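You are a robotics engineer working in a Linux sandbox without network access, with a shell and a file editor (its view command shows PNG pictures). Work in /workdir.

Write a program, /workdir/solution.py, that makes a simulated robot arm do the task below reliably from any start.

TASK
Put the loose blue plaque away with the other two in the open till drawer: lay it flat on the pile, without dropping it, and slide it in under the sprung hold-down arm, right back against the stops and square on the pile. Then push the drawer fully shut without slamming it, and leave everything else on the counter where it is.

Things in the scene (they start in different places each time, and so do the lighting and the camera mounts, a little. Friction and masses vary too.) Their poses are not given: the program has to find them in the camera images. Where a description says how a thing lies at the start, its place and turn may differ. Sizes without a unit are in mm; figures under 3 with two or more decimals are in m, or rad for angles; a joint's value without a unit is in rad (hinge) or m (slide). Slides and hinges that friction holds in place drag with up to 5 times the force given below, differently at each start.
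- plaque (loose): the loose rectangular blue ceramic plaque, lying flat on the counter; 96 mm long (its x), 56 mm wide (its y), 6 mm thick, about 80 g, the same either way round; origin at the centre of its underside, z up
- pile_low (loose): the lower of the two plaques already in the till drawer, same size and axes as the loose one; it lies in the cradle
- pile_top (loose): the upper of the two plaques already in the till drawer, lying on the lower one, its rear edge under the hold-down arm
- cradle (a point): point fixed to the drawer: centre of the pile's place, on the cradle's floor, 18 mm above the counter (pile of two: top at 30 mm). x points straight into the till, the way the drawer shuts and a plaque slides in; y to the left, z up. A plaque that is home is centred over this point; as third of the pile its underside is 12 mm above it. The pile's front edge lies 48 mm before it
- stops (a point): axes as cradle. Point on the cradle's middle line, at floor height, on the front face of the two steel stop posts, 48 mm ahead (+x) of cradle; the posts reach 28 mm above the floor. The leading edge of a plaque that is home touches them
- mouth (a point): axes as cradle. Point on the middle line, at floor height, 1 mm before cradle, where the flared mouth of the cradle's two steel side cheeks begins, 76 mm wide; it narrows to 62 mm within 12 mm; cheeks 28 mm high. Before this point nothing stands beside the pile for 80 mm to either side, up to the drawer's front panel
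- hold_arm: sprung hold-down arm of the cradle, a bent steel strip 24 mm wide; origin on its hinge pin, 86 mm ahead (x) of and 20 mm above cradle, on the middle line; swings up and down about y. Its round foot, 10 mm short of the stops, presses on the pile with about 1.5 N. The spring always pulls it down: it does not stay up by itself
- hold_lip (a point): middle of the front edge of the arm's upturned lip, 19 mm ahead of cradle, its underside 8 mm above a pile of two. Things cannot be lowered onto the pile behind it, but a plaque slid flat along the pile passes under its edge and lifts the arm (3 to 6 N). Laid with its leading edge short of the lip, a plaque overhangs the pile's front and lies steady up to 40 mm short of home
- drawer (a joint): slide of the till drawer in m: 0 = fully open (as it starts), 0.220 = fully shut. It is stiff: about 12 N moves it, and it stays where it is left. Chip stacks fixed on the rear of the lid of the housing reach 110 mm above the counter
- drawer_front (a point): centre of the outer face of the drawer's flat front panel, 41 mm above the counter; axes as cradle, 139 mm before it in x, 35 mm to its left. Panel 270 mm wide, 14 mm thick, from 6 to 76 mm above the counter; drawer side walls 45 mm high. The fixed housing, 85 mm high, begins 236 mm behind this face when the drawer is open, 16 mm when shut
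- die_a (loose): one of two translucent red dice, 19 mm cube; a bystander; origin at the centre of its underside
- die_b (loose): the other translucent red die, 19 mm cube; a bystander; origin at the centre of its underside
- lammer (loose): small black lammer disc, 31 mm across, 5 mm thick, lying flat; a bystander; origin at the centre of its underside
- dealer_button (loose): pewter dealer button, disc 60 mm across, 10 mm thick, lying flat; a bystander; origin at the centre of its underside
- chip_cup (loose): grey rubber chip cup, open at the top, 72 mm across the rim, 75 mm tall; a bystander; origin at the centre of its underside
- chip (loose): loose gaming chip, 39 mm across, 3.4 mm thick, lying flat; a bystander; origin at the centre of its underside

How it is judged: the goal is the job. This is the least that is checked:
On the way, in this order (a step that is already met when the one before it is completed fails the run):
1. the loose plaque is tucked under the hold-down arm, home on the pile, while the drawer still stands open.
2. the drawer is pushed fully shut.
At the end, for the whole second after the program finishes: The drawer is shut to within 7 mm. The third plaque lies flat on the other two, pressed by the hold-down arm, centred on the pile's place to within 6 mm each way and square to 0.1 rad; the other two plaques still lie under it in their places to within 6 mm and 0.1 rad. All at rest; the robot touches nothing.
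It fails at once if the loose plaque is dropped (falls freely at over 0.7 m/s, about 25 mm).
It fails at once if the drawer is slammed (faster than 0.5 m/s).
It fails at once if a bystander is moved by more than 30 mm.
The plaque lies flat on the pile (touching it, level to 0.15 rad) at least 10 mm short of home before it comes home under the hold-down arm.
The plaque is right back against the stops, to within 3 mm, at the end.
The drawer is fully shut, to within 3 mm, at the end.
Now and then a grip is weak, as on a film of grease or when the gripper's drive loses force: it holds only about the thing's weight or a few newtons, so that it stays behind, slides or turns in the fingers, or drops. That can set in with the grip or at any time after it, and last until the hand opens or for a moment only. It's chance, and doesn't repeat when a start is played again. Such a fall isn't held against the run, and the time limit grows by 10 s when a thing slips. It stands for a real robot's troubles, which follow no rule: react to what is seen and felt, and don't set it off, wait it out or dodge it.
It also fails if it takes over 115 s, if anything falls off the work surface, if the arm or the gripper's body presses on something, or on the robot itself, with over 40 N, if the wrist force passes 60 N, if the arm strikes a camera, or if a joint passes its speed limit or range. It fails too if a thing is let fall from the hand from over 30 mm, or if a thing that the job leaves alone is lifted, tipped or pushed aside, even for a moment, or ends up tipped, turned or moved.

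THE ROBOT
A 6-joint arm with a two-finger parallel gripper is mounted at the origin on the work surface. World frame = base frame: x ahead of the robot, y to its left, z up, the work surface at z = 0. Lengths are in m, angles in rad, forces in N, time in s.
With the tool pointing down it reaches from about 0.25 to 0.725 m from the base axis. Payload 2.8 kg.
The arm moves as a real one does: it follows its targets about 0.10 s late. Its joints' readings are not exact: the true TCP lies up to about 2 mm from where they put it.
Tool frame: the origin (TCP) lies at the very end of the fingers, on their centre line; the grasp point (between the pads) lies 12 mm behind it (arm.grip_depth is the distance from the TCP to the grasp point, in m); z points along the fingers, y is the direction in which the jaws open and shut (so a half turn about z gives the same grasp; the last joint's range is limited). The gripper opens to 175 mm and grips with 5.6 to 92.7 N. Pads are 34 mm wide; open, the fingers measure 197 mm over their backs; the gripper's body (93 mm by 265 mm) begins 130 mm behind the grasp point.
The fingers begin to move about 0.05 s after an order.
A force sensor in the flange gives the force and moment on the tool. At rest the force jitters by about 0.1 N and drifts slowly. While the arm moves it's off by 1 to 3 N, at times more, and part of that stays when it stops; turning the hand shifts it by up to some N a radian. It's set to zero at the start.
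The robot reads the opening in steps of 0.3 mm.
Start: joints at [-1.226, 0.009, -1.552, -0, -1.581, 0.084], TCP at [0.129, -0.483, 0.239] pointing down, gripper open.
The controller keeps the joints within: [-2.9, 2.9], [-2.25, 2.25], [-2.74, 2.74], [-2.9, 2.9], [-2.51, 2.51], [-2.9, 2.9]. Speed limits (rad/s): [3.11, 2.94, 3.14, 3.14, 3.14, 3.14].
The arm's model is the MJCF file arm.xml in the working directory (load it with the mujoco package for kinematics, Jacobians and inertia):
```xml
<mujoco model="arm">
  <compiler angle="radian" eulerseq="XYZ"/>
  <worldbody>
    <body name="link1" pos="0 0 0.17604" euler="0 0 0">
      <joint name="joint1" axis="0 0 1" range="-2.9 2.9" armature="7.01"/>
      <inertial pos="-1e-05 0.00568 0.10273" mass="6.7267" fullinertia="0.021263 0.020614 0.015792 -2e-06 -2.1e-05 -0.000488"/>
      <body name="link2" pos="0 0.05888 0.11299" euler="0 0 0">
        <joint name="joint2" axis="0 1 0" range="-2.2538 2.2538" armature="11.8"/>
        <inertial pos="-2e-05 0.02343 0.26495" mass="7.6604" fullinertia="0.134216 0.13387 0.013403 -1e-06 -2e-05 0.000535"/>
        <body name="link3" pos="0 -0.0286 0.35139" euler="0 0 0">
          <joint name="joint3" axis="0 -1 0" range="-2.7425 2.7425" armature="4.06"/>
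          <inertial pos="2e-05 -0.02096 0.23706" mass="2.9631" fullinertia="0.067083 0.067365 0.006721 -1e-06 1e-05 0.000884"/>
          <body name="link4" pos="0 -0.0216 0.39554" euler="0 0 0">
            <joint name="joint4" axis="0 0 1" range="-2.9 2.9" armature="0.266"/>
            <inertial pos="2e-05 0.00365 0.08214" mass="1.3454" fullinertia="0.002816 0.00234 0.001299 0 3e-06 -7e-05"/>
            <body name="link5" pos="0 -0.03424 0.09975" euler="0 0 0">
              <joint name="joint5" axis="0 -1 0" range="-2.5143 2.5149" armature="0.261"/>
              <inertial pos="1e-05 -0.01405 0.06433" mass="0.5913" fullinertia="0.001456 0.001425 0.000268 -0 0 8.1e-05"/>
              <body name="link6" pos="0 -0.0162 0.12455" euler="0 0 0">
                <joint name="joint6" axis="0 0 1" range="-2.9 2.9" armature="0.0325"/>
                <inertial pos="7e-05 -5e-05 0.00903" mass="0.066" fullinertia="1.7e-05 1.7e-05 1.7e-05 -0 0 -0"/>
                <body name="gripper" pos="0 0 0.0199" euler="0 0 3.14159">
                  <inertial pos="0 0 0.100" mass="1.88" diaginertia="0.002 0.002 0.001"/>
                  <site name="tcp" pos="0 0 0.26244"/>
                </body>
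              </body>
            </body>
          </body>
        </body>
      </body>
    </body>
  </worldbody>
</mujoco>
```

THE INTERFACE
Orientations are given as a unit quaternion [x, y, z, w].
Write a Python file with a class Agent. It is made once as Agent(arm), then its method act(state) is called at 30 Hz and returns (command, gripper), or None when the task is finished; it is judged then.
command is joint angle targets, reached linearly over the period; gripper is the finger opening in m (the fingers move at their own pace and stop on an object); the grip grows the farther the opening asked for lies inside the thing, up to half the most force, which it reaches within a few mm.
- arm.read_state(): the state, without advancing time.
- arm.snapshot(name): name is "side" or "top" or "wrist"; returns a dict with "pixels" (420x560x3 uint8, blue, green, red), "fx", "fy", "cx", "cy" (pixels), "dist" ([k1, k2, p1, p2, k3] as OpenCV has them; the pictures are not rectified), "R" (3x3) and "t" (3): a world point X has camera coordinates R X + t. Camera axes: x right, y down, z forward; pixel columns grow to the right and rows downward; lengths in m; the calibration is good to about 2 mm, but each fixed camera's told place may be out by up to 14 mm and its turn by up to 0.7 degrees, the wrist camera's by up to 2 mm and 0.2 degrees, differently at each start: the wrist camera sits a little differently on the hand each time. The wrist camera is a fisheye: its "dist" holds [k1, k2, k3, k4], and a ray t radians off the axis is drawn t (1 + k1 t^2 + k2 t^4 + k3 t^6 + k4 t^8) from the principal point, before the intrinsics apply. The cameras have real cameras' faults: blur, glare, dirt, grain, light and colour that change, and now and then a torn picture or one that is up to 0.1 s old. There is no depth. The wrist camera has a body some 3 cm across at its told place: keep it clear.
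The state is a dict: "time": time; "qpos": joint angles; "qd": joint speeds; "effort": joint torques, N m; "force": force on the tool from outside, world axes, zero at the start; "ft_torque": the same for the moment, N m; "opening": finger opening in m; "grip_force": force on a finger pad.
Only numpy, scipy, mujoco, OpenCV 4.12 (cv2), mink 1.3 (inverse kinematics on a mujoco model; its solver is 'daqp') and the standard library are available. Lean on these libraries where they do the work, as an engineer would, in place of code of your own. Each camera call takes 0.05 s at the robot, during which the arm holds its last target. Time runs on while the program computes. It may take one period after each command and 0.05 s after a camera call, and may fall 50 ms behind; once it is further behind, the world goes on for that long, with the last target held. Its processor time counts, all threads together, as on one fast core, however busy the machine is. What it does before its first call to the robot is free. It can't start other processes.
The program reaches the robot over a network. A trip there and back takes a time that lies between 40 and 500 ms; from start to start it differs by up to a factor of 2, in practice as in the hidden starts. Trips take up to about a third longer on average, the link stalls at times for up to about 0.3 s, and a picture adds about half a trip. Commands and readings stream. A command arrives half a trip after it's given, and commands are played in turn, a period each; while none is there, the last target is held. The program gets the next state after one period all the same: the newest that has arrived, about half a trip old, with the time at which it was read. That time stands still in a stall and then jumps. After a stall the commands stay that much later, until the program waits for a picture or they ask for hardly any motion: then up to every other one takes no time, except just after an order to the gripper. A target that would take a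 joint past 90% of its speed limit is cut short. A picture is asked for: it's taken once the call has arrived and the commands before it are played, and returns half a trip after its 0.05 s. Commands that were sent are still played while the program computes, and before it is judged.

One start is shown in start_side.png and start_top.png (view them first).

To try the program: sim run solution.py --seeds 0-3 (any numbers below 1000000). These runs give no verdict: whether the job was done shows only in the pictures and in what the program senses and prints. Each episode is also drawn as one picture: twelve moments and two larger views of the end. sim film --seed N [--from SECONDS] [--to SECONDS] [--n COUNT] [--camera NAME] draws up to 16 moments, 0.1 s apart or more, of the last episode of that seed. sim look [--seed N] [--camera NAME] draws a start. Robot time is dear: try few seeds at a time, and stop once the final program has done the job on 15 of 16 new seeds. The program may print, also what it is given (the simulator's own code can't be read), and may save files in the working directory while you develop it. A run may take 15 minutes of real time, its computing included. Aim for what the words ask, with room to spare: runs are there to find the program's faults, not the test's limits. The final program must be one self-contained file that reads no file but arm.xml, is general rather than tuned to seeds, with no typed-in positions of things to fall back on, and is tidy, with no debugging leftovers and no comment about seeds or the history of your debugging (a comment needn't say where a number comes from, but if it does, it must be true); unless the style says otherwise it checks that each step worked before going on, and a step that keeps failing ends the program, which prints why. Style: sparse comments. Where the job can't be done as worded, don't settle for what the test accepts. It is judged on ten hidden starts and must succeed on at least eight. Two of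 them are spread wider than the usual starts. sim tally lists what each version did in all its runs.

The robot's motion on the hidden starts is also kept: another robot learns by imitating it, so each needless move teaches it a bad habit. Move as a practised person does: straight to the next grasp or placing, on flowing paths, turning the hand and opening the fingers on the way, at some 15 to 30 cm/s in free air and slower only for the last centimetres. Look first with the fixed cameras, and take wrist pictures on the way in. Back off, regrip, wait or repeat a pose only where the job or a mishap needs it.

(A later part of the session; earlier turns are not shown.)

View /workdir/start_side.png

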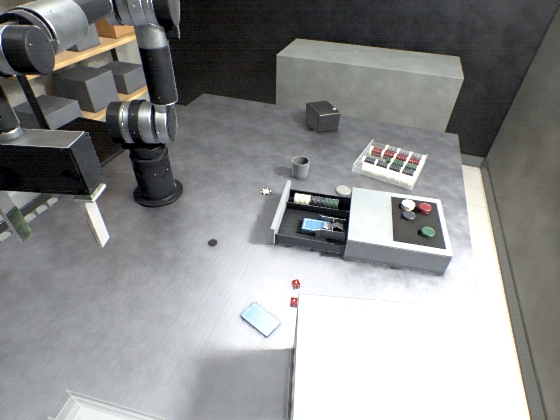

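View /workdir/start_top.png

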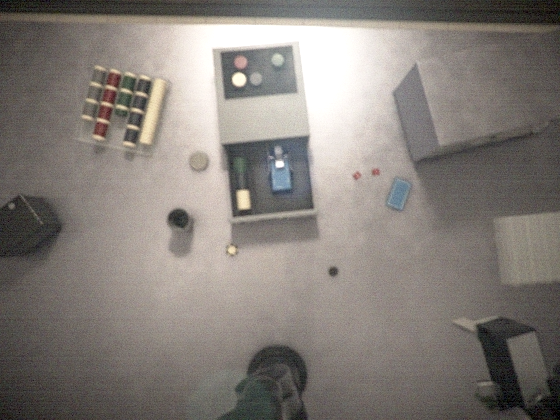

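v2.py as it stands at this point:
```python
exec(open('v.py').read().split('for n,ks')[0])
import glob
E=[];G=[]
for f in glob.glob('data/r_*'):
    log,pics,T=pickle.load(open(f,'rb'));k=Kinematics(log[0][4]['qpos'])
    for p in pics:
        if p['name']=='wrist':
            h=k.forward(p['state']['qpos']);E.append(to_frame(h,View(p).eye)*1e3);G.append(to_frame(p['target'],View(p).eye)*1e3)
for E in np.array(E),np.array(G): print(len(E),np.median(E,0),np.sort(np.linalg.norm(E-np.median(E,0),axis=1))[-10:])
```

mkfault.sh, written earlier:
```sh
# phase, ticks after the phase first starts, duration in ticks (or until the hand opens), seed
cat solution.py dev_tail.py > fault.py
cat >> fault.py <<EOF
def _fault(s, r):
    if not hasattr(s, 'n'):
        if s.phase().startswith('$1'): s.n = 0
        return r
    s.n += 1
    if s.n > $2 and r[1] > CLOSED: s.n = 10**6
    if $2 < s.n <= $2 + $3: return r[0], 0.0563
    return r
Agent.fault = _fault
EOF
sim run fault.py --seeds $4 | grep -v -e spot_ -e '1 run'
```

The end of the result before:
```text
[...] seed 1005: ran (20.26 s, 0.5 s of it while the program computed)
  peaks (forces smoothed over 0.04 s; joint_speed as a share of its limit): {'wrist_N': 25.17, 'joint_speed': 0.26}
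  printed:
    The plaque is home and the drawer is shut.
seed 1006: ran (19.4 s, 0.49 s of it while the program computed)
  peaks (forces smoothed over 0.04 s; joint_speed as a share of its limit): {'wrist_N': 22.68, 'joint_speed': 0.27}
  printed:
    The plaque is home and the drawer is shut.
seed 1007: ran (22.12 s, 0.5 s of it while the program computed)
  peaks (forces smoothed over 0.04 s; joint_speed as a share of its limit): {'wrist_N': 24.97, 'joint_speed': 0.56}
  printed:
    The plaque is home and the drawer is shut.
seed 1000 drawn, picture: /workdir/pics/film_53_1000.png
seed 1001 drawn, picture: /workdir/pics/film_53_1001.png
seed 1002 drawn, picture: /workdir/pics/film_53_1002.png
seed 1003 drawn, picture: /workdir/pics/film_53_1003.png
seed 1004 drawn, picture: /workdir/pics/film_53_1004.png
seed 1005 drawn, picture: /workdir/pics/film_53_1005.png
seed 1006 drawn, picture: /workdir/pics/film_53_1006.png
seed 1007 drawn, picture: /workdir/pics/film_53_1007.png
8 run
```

```bash
cd /workdir; sim run solution.py --seeds 1008-1015 | grep -v drawn; cat > v2.py <<'E'
import cv2,glob,numpy as np
for b in (0,1):
    o=[]
    for s in range(1000+8*b,1008+8*b):
        im=cv2.imread(glob.glob(f'pics/film_*_{s}.png')[0])
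        o.append(np.hstack([np.vstack([im[:225,:300],im[450:675,900:]]),im[675:1125,30:570]]))
    cv2.imwrite(f'pics/end{b}.png',np.vstack([np.hstack(o[2*r:2*r+2]) for r in range(4)]))
E
python v2.py
```

View /workdir/pics/end0.png

View /workdir/pics/end1.png

```text
seed 1008: ran (22.42 s, 0.52 s of it while the program computed)
  peaks (forces smoothed over 0.04 s; joint_speed as a share of its limit): {'wrist_N': 26.81, 'joint_speed': 0.35}
  printed:
    The plaque is home and the drawer is shut.
seed 1009: ran (25.76 s, 0.9 s of it while the program computed)
  peaks (forces smoothed over 0.04 s; joint_speed as a share of its limit): {'wrist_N': 23.22, 'joint_speed': 0.26}
  printed:
    The plaque slipped from the fingers; fetching it again.
    The plaque is home and the drawer is shut.
seed 1010: ran (24.59 s, 0.55 s of it while the program computed)
  peaks (forces smoothed over 0.04 s; joint_speed as a share of its limit): {'wrist_N': 26.62, 'joint_speed': 0.32}
  printed:
    The plaque is home and the drawer is shut.
seed 1011: ran (22.26 s, 0.51 s of it while the program computed)
  peaks (forces smoothed over 0.04 s; joint_speed as a share of its limit): {'wrist_N': 24.03, 'joint_speed': 0.27}
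  printed:
    The plaque is home and the drawer is shut.
seed 1012: ran (20.51 s, 0.53 s of it while the program computed)
  peaks (forces smoothed over 0.04 s; joint_speed as a share of its limit): {'wrist_N': 24.0, 'joint_speed': 0.26}
  printed:
    The plaque is home and the drawer is shut.
seed 1013: ran (20.76 s, 0.42 s of it while the program computed)
  peaks (forces smoothed over 0.04 s; joint_speed as a share of its limit): {'wrist_N': 22.07, 'joint_speed': 0.26}
  printed:
    The plaque is home and the drawer is shut.
seed 1014: ran (20.53 s, 0.46 s of it while the program computed)
  peaks (forces smoothed over 0.04 s; joint_speed as a share of its limit): {'wrist_N': 23.29, 'joint_speed': 0.38}
  printed:
    The plaque is home and the drawer is shut.
seed 1015: ran (22.17 s, 0.54 s of it while the program computed)
  peaks (forces smoothed over 0.04 s; joint_speed as a share of its limit): {'wrist_N': 22.53, 'joint_speed': 0.27}
  printed:
    The plaque is home and the drawer is shut.
8 run
```

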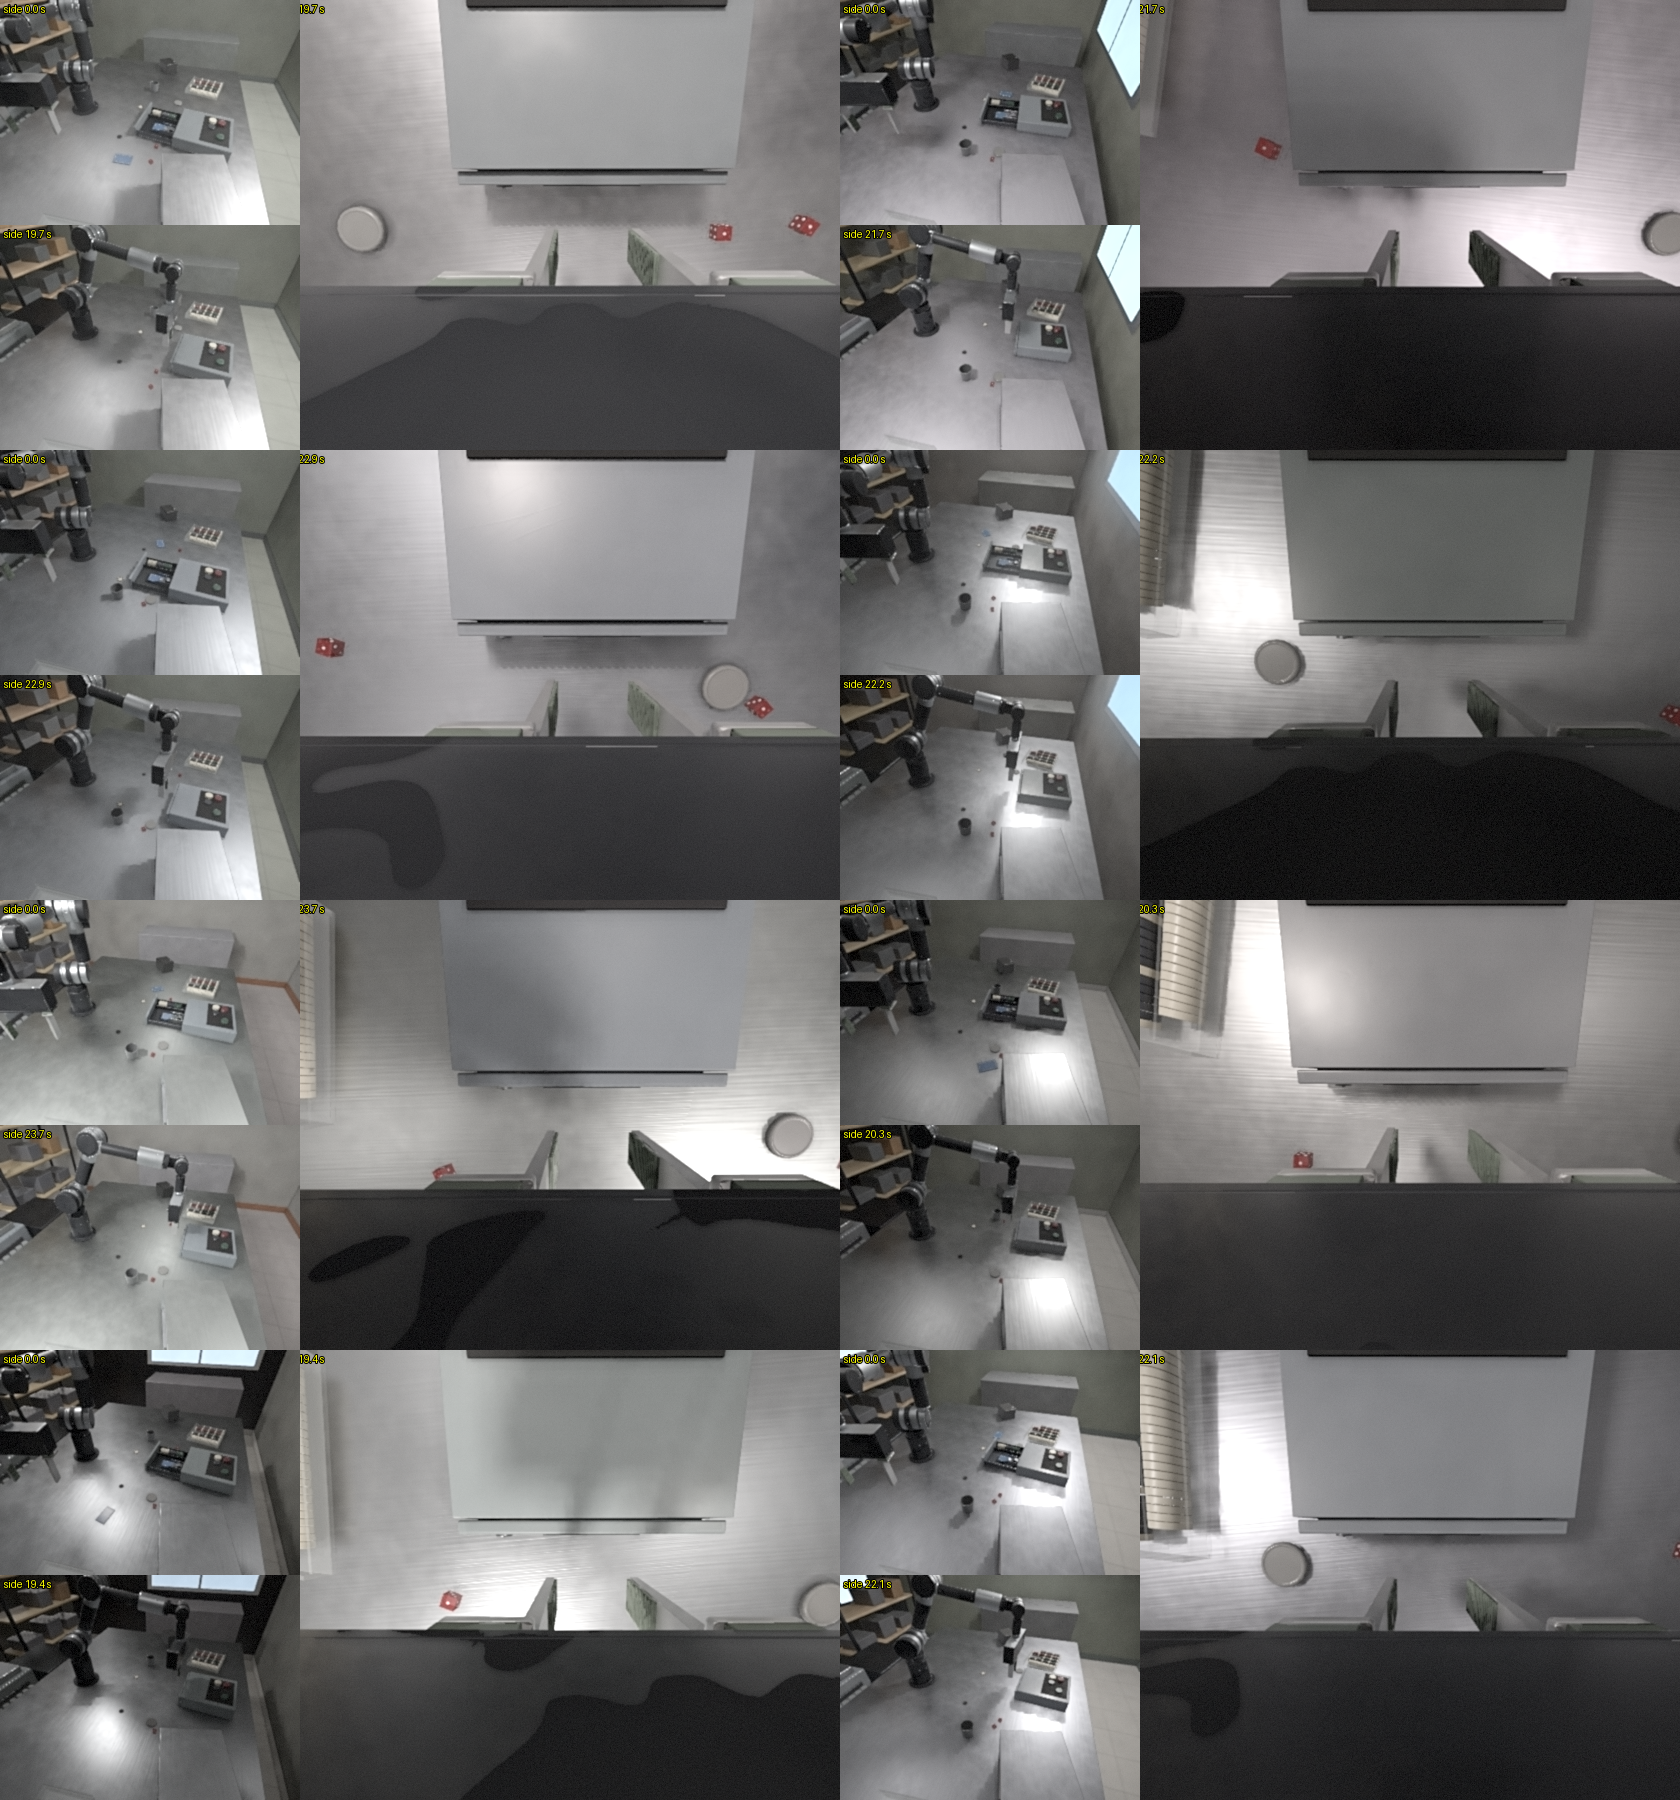

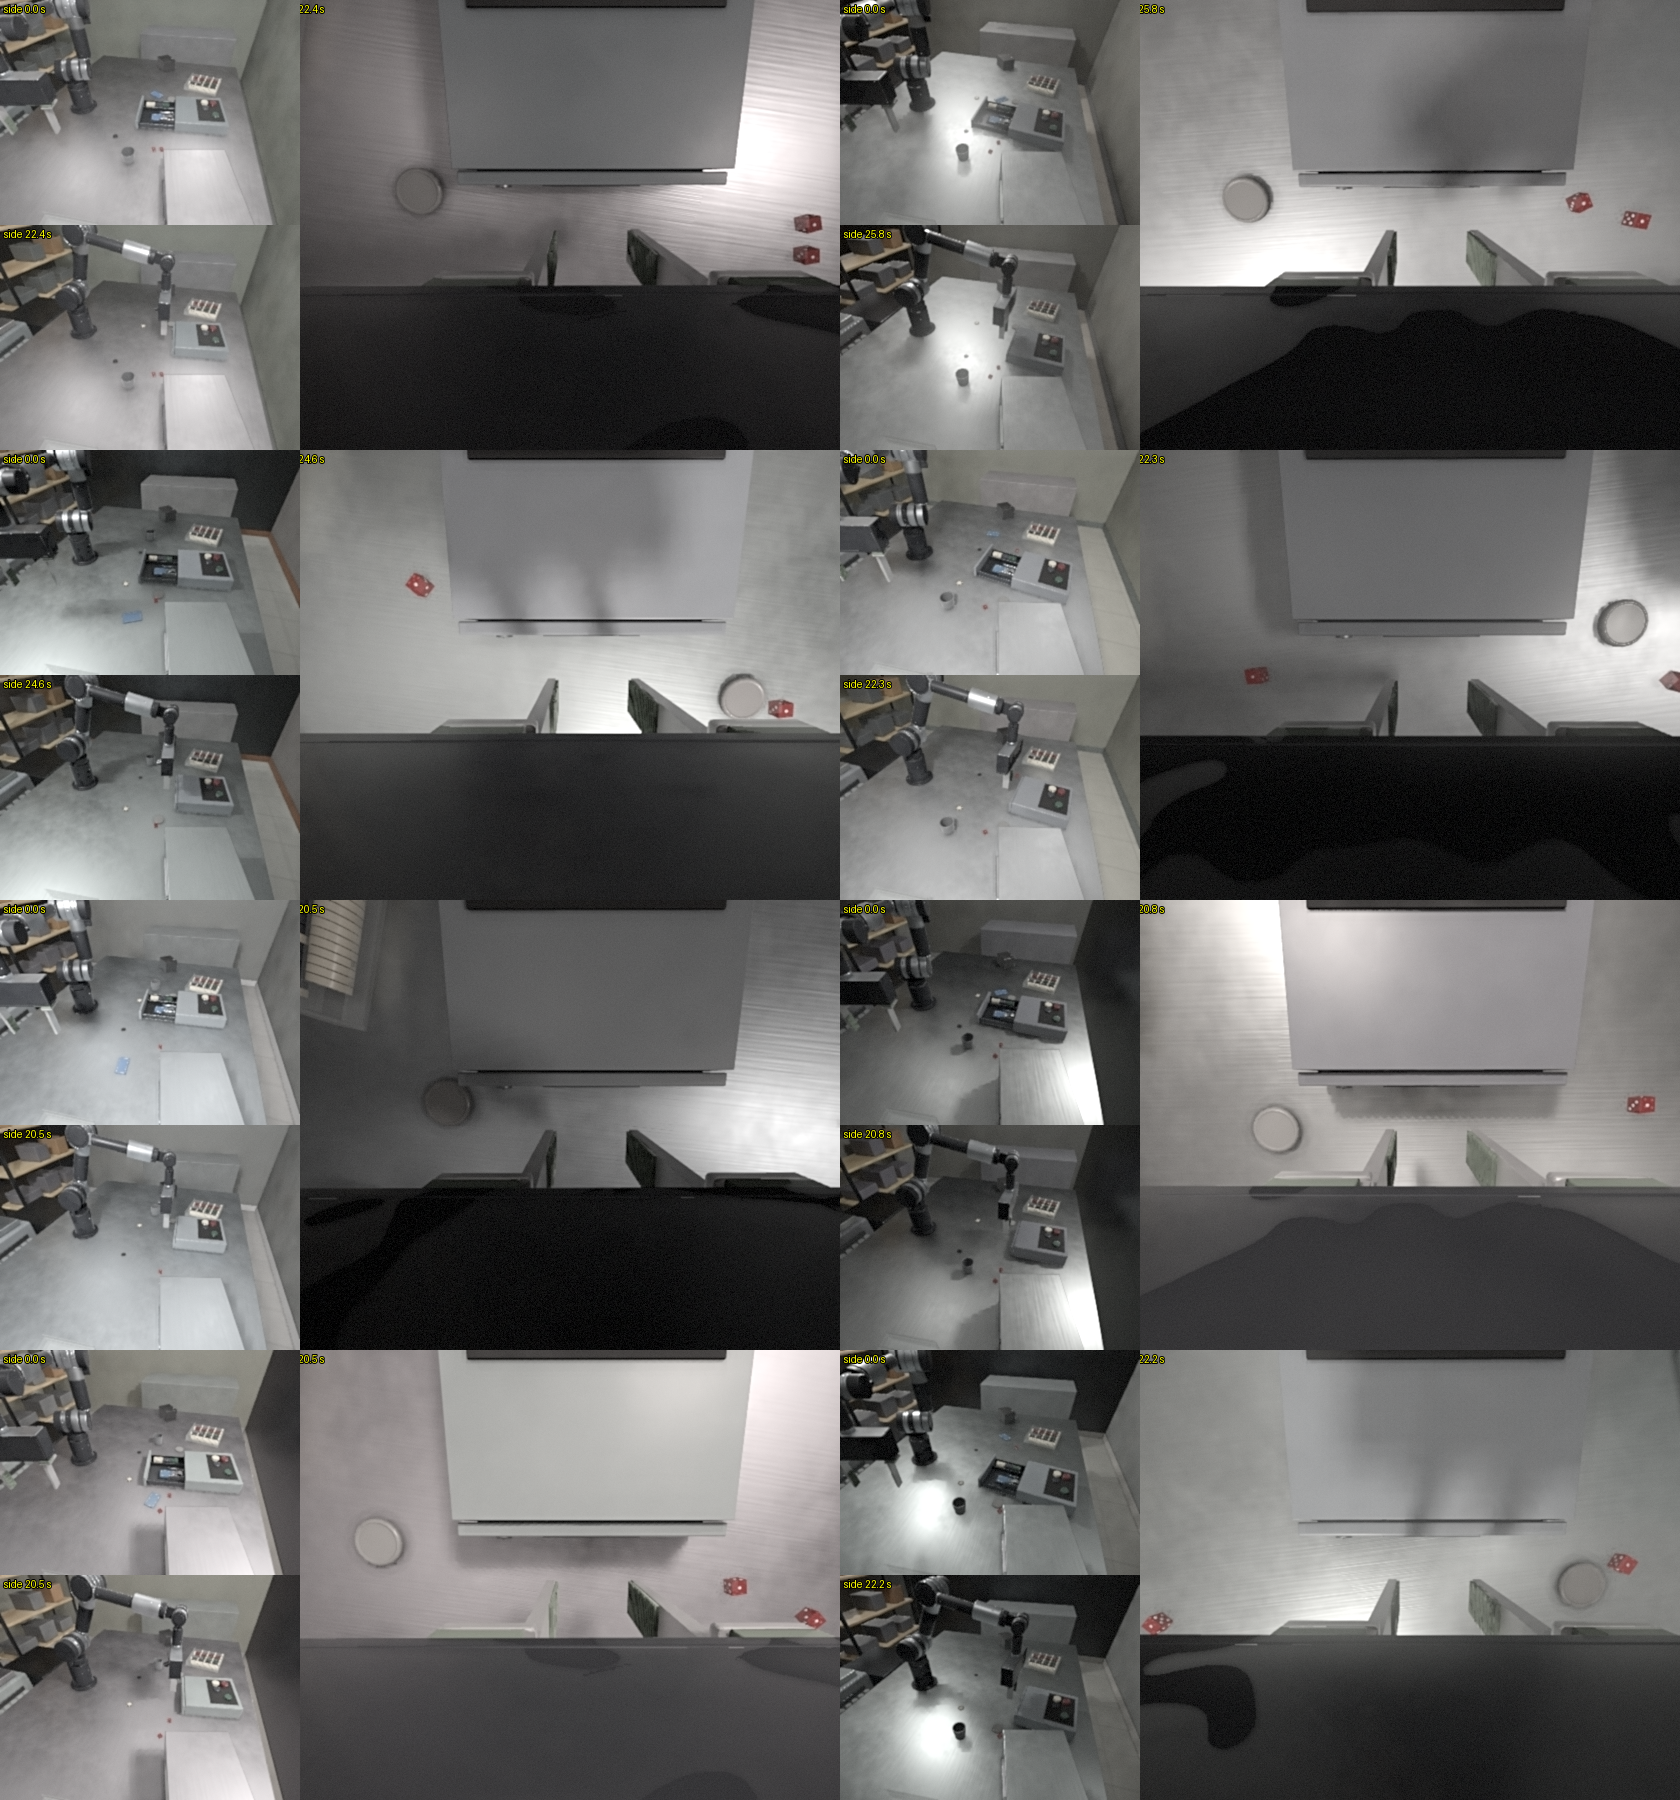

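```bash
cd /workdir; a=$(sim film --seed 1009 --from 6 --to 12 --n 16 --camera wrist | awk '{print $2}'); b=$(sim film --seed 1010 --from 5 --to 19 --n 16 --camera wrist| awk '{print $2}'); python -c "
import cv2,numpy as np;cv2.imwrite('pics/a.png',np.vstack([cv2.imread('$a'),cv2.imread('$b')]))"; mkdir -p dev; mv base.py cam.py dev.py dev_tail.py ed.py fault.py mkfault.sh p1.py plot.py probe?.py stats_.py v.py v2.py data looks dev/; ls; sim tally | tail -30; sed -n 1,60p solution.py
```

View /workdir/pics/a.png

```text
arm.xml
dev
pics
solution.py
start_side.png
start_top.png
versions 1-9: 29 runs
version 10, fault.py: 1 runs, on seeds 8; peak wrist force 28 N, highest fall 62 mm, largest shift of a thing to be left alone 0 mm
version 11, fault.py: 1 runs, on seeds 11; peak wrist force 24 N, highest fall 40 mm, largest shift of a thing to be left alone 0 mm
version 12, fault.py: 1 runs, on seeds 9; peak wrist force 26 N, highest fall 5 mm, largest shift of a thing to be left alone 0 mm
version 13, fault.py: 1 runs, on seeds 6; peak wrist force 28 N, highest fall 0 mm, largest shift of a thing to be left alone 0 mm
version 14, dev.py: 6 runs, on seeds 20-25; peak wrist force 27 N, highest fall 0 mm, largest shift of a thing to be left alone 0 mm
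version 15, dev.py: 1 runs, on seeds 25; peak wrist force 25 N, highest fall 9 mm, largest shift of a thing to be left alone 0 mm
version 16, fault.py: 1 runs, on seeds 6; peak wrist force 11 N, highest fall 24 mm, largest shift of a thing to be left alone 0 mm
version 17, fault.py: 1 runs, on seeds 2; peak wrist force 25 N, highest fall 0 mm, largest shift of a thing to be left alone 0 mm
version 18, fault.py: 1 runs, on seeds 11; peak wrist force 22 N, highest fall 38 mm, largest shift of a thing to be left alone 0 mm
version 19, fault.py: 1 runs, on seeds 6; peak wrist force 28 N, highest fall 19 mm, largest shift of a thing to be left alone 0 mm
version 20, fault.py: 1 runs, on seeds 24; peak wrist force 21 N, highest fall 31 mm, largest shift of a thing to be left alone 0 mm
version 21, solution.py as it stands: 16 runs, on seeds 1000-1015; peak wrist force 28 N, highest fall 1 mm, largest shift of a thing to be left alone 0 mm
"""Put the loose plaque on the pile in the till, slide it home and shut the drawer.

A pose is (x, y, z, yaw, pitch, roll). A plaque's origin is the centre of its underside, the till's
lies on the counter below the cradle, and the hand's is the TCP, with z running up the fingers.
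"""
from collections import deque
from itertools import product

import cv2
import mink
import mujoco
import numpy as np
from scipy.ndimage import gaussian_filter1d
from scipy.optimize import least_squares
from scipy.spatial.transform import Rotation

cv2.setNumThreads(1)

DT = 1 / 30
UP = np.array([0, 0, 1.0])
FAST, NEAR, SLOW, CREEP = 0.27, 0.12, 0.035, 0.0015
TURN_RATE = 1.4
TRAVEL_Z = 0.095
ARM_GIVE = 0.00028  # m/N that the hand yields when it pushes outward
SURE, PASSABLE = 0.7, 0.5  # share of a line model that a picture must bear out
BODY_ROW = 286  # the gripper's body fills the wrist picture below this row

WIDTH, THICK = 0.056, 0.006
OPEN, CLOSED = 0.067, 0.050
FIRM = 25.0
GRIP_X, GRIP_Z = -0.025, 0.001  # held this far back, a plaque is home before the fingers reach the cheeks

PILE_Z, CHEEK_Z = 0.030, 0.046
LAY_X = -0.034
PANEL_X, PANEL_Y, STROKE = -0.139, 0.035, 0.220
HALF_PAD = 0.017

# Boxes: (x range, y range, z range).
PLAQUE_BOX = ((-0.050, 0.050), (-0.030, 0.030), (0, THICK))
HOLD_ARM_BOX = ((0.018, 0.090), (-0.013, 0.013), (0.036, 0.046))
TILL_BOX = ((-0.139, 0.400), (-0.100, 0.170), (-1, 1))
CRADLE_PARTS = [
    ((-0.048, 0.048), (-0.028, 0.028), (0, PILE_Z - 0.002)),
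    ((-0.002, 0.097), (-0.041, 0.041), (0, CHEEK_Z)),
]
TILL_WALLS = [
    ((-0.139, -0.125), (-0.100, 0.170), (0, 0.076)),
    ((-0.125, 0.097), (-0.091, -0.086), (0, 0.045)),
    ((-0.125, 0.097), (0.082, 0.161), (0, 0.045)),
    ((0.095, 0.400), (-0.100, 0.170), (0, 0.085)),
]

# Patches: (x0, x1, y0, y1, sign), painted in order.
PLAQUE_PATCH = [(-0.062, 0.062, -0.042, 0.042, -1), (-0.048, 0.048, -0.028, 0.028, 1)]
DRAWER_PATCH = [(-0.160, 0.140, -0.115, 0.185, 1), (-0.125, 0.100, -0.088, 0.158, -1),
                (-0.050, 0.090, -0.035, 0.035, 0)]
LID_MAT_PATCH = [(0.200, 0.395, -0.098, 0.168, 1), (0.232, 0.382, -0.075, 0.145, -1)]


class Failure(Exception):
```

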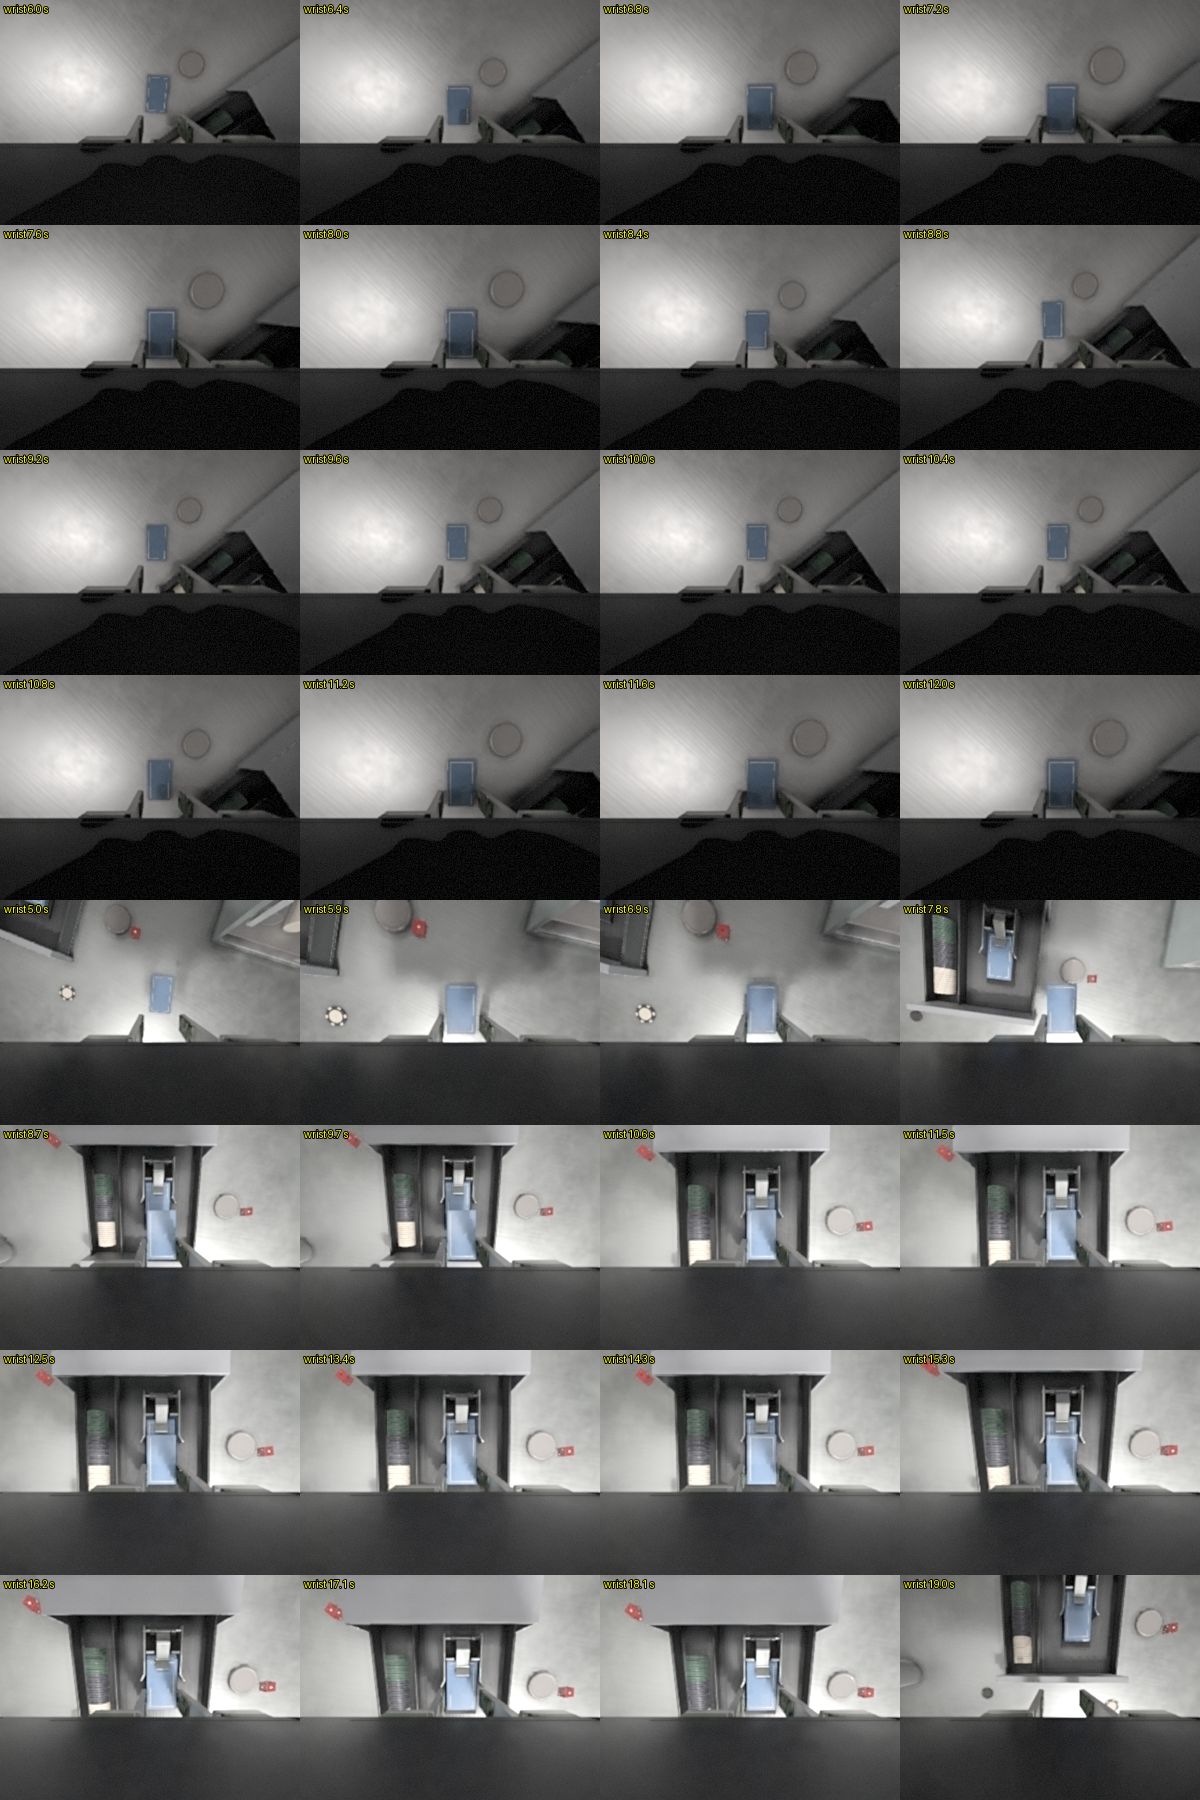

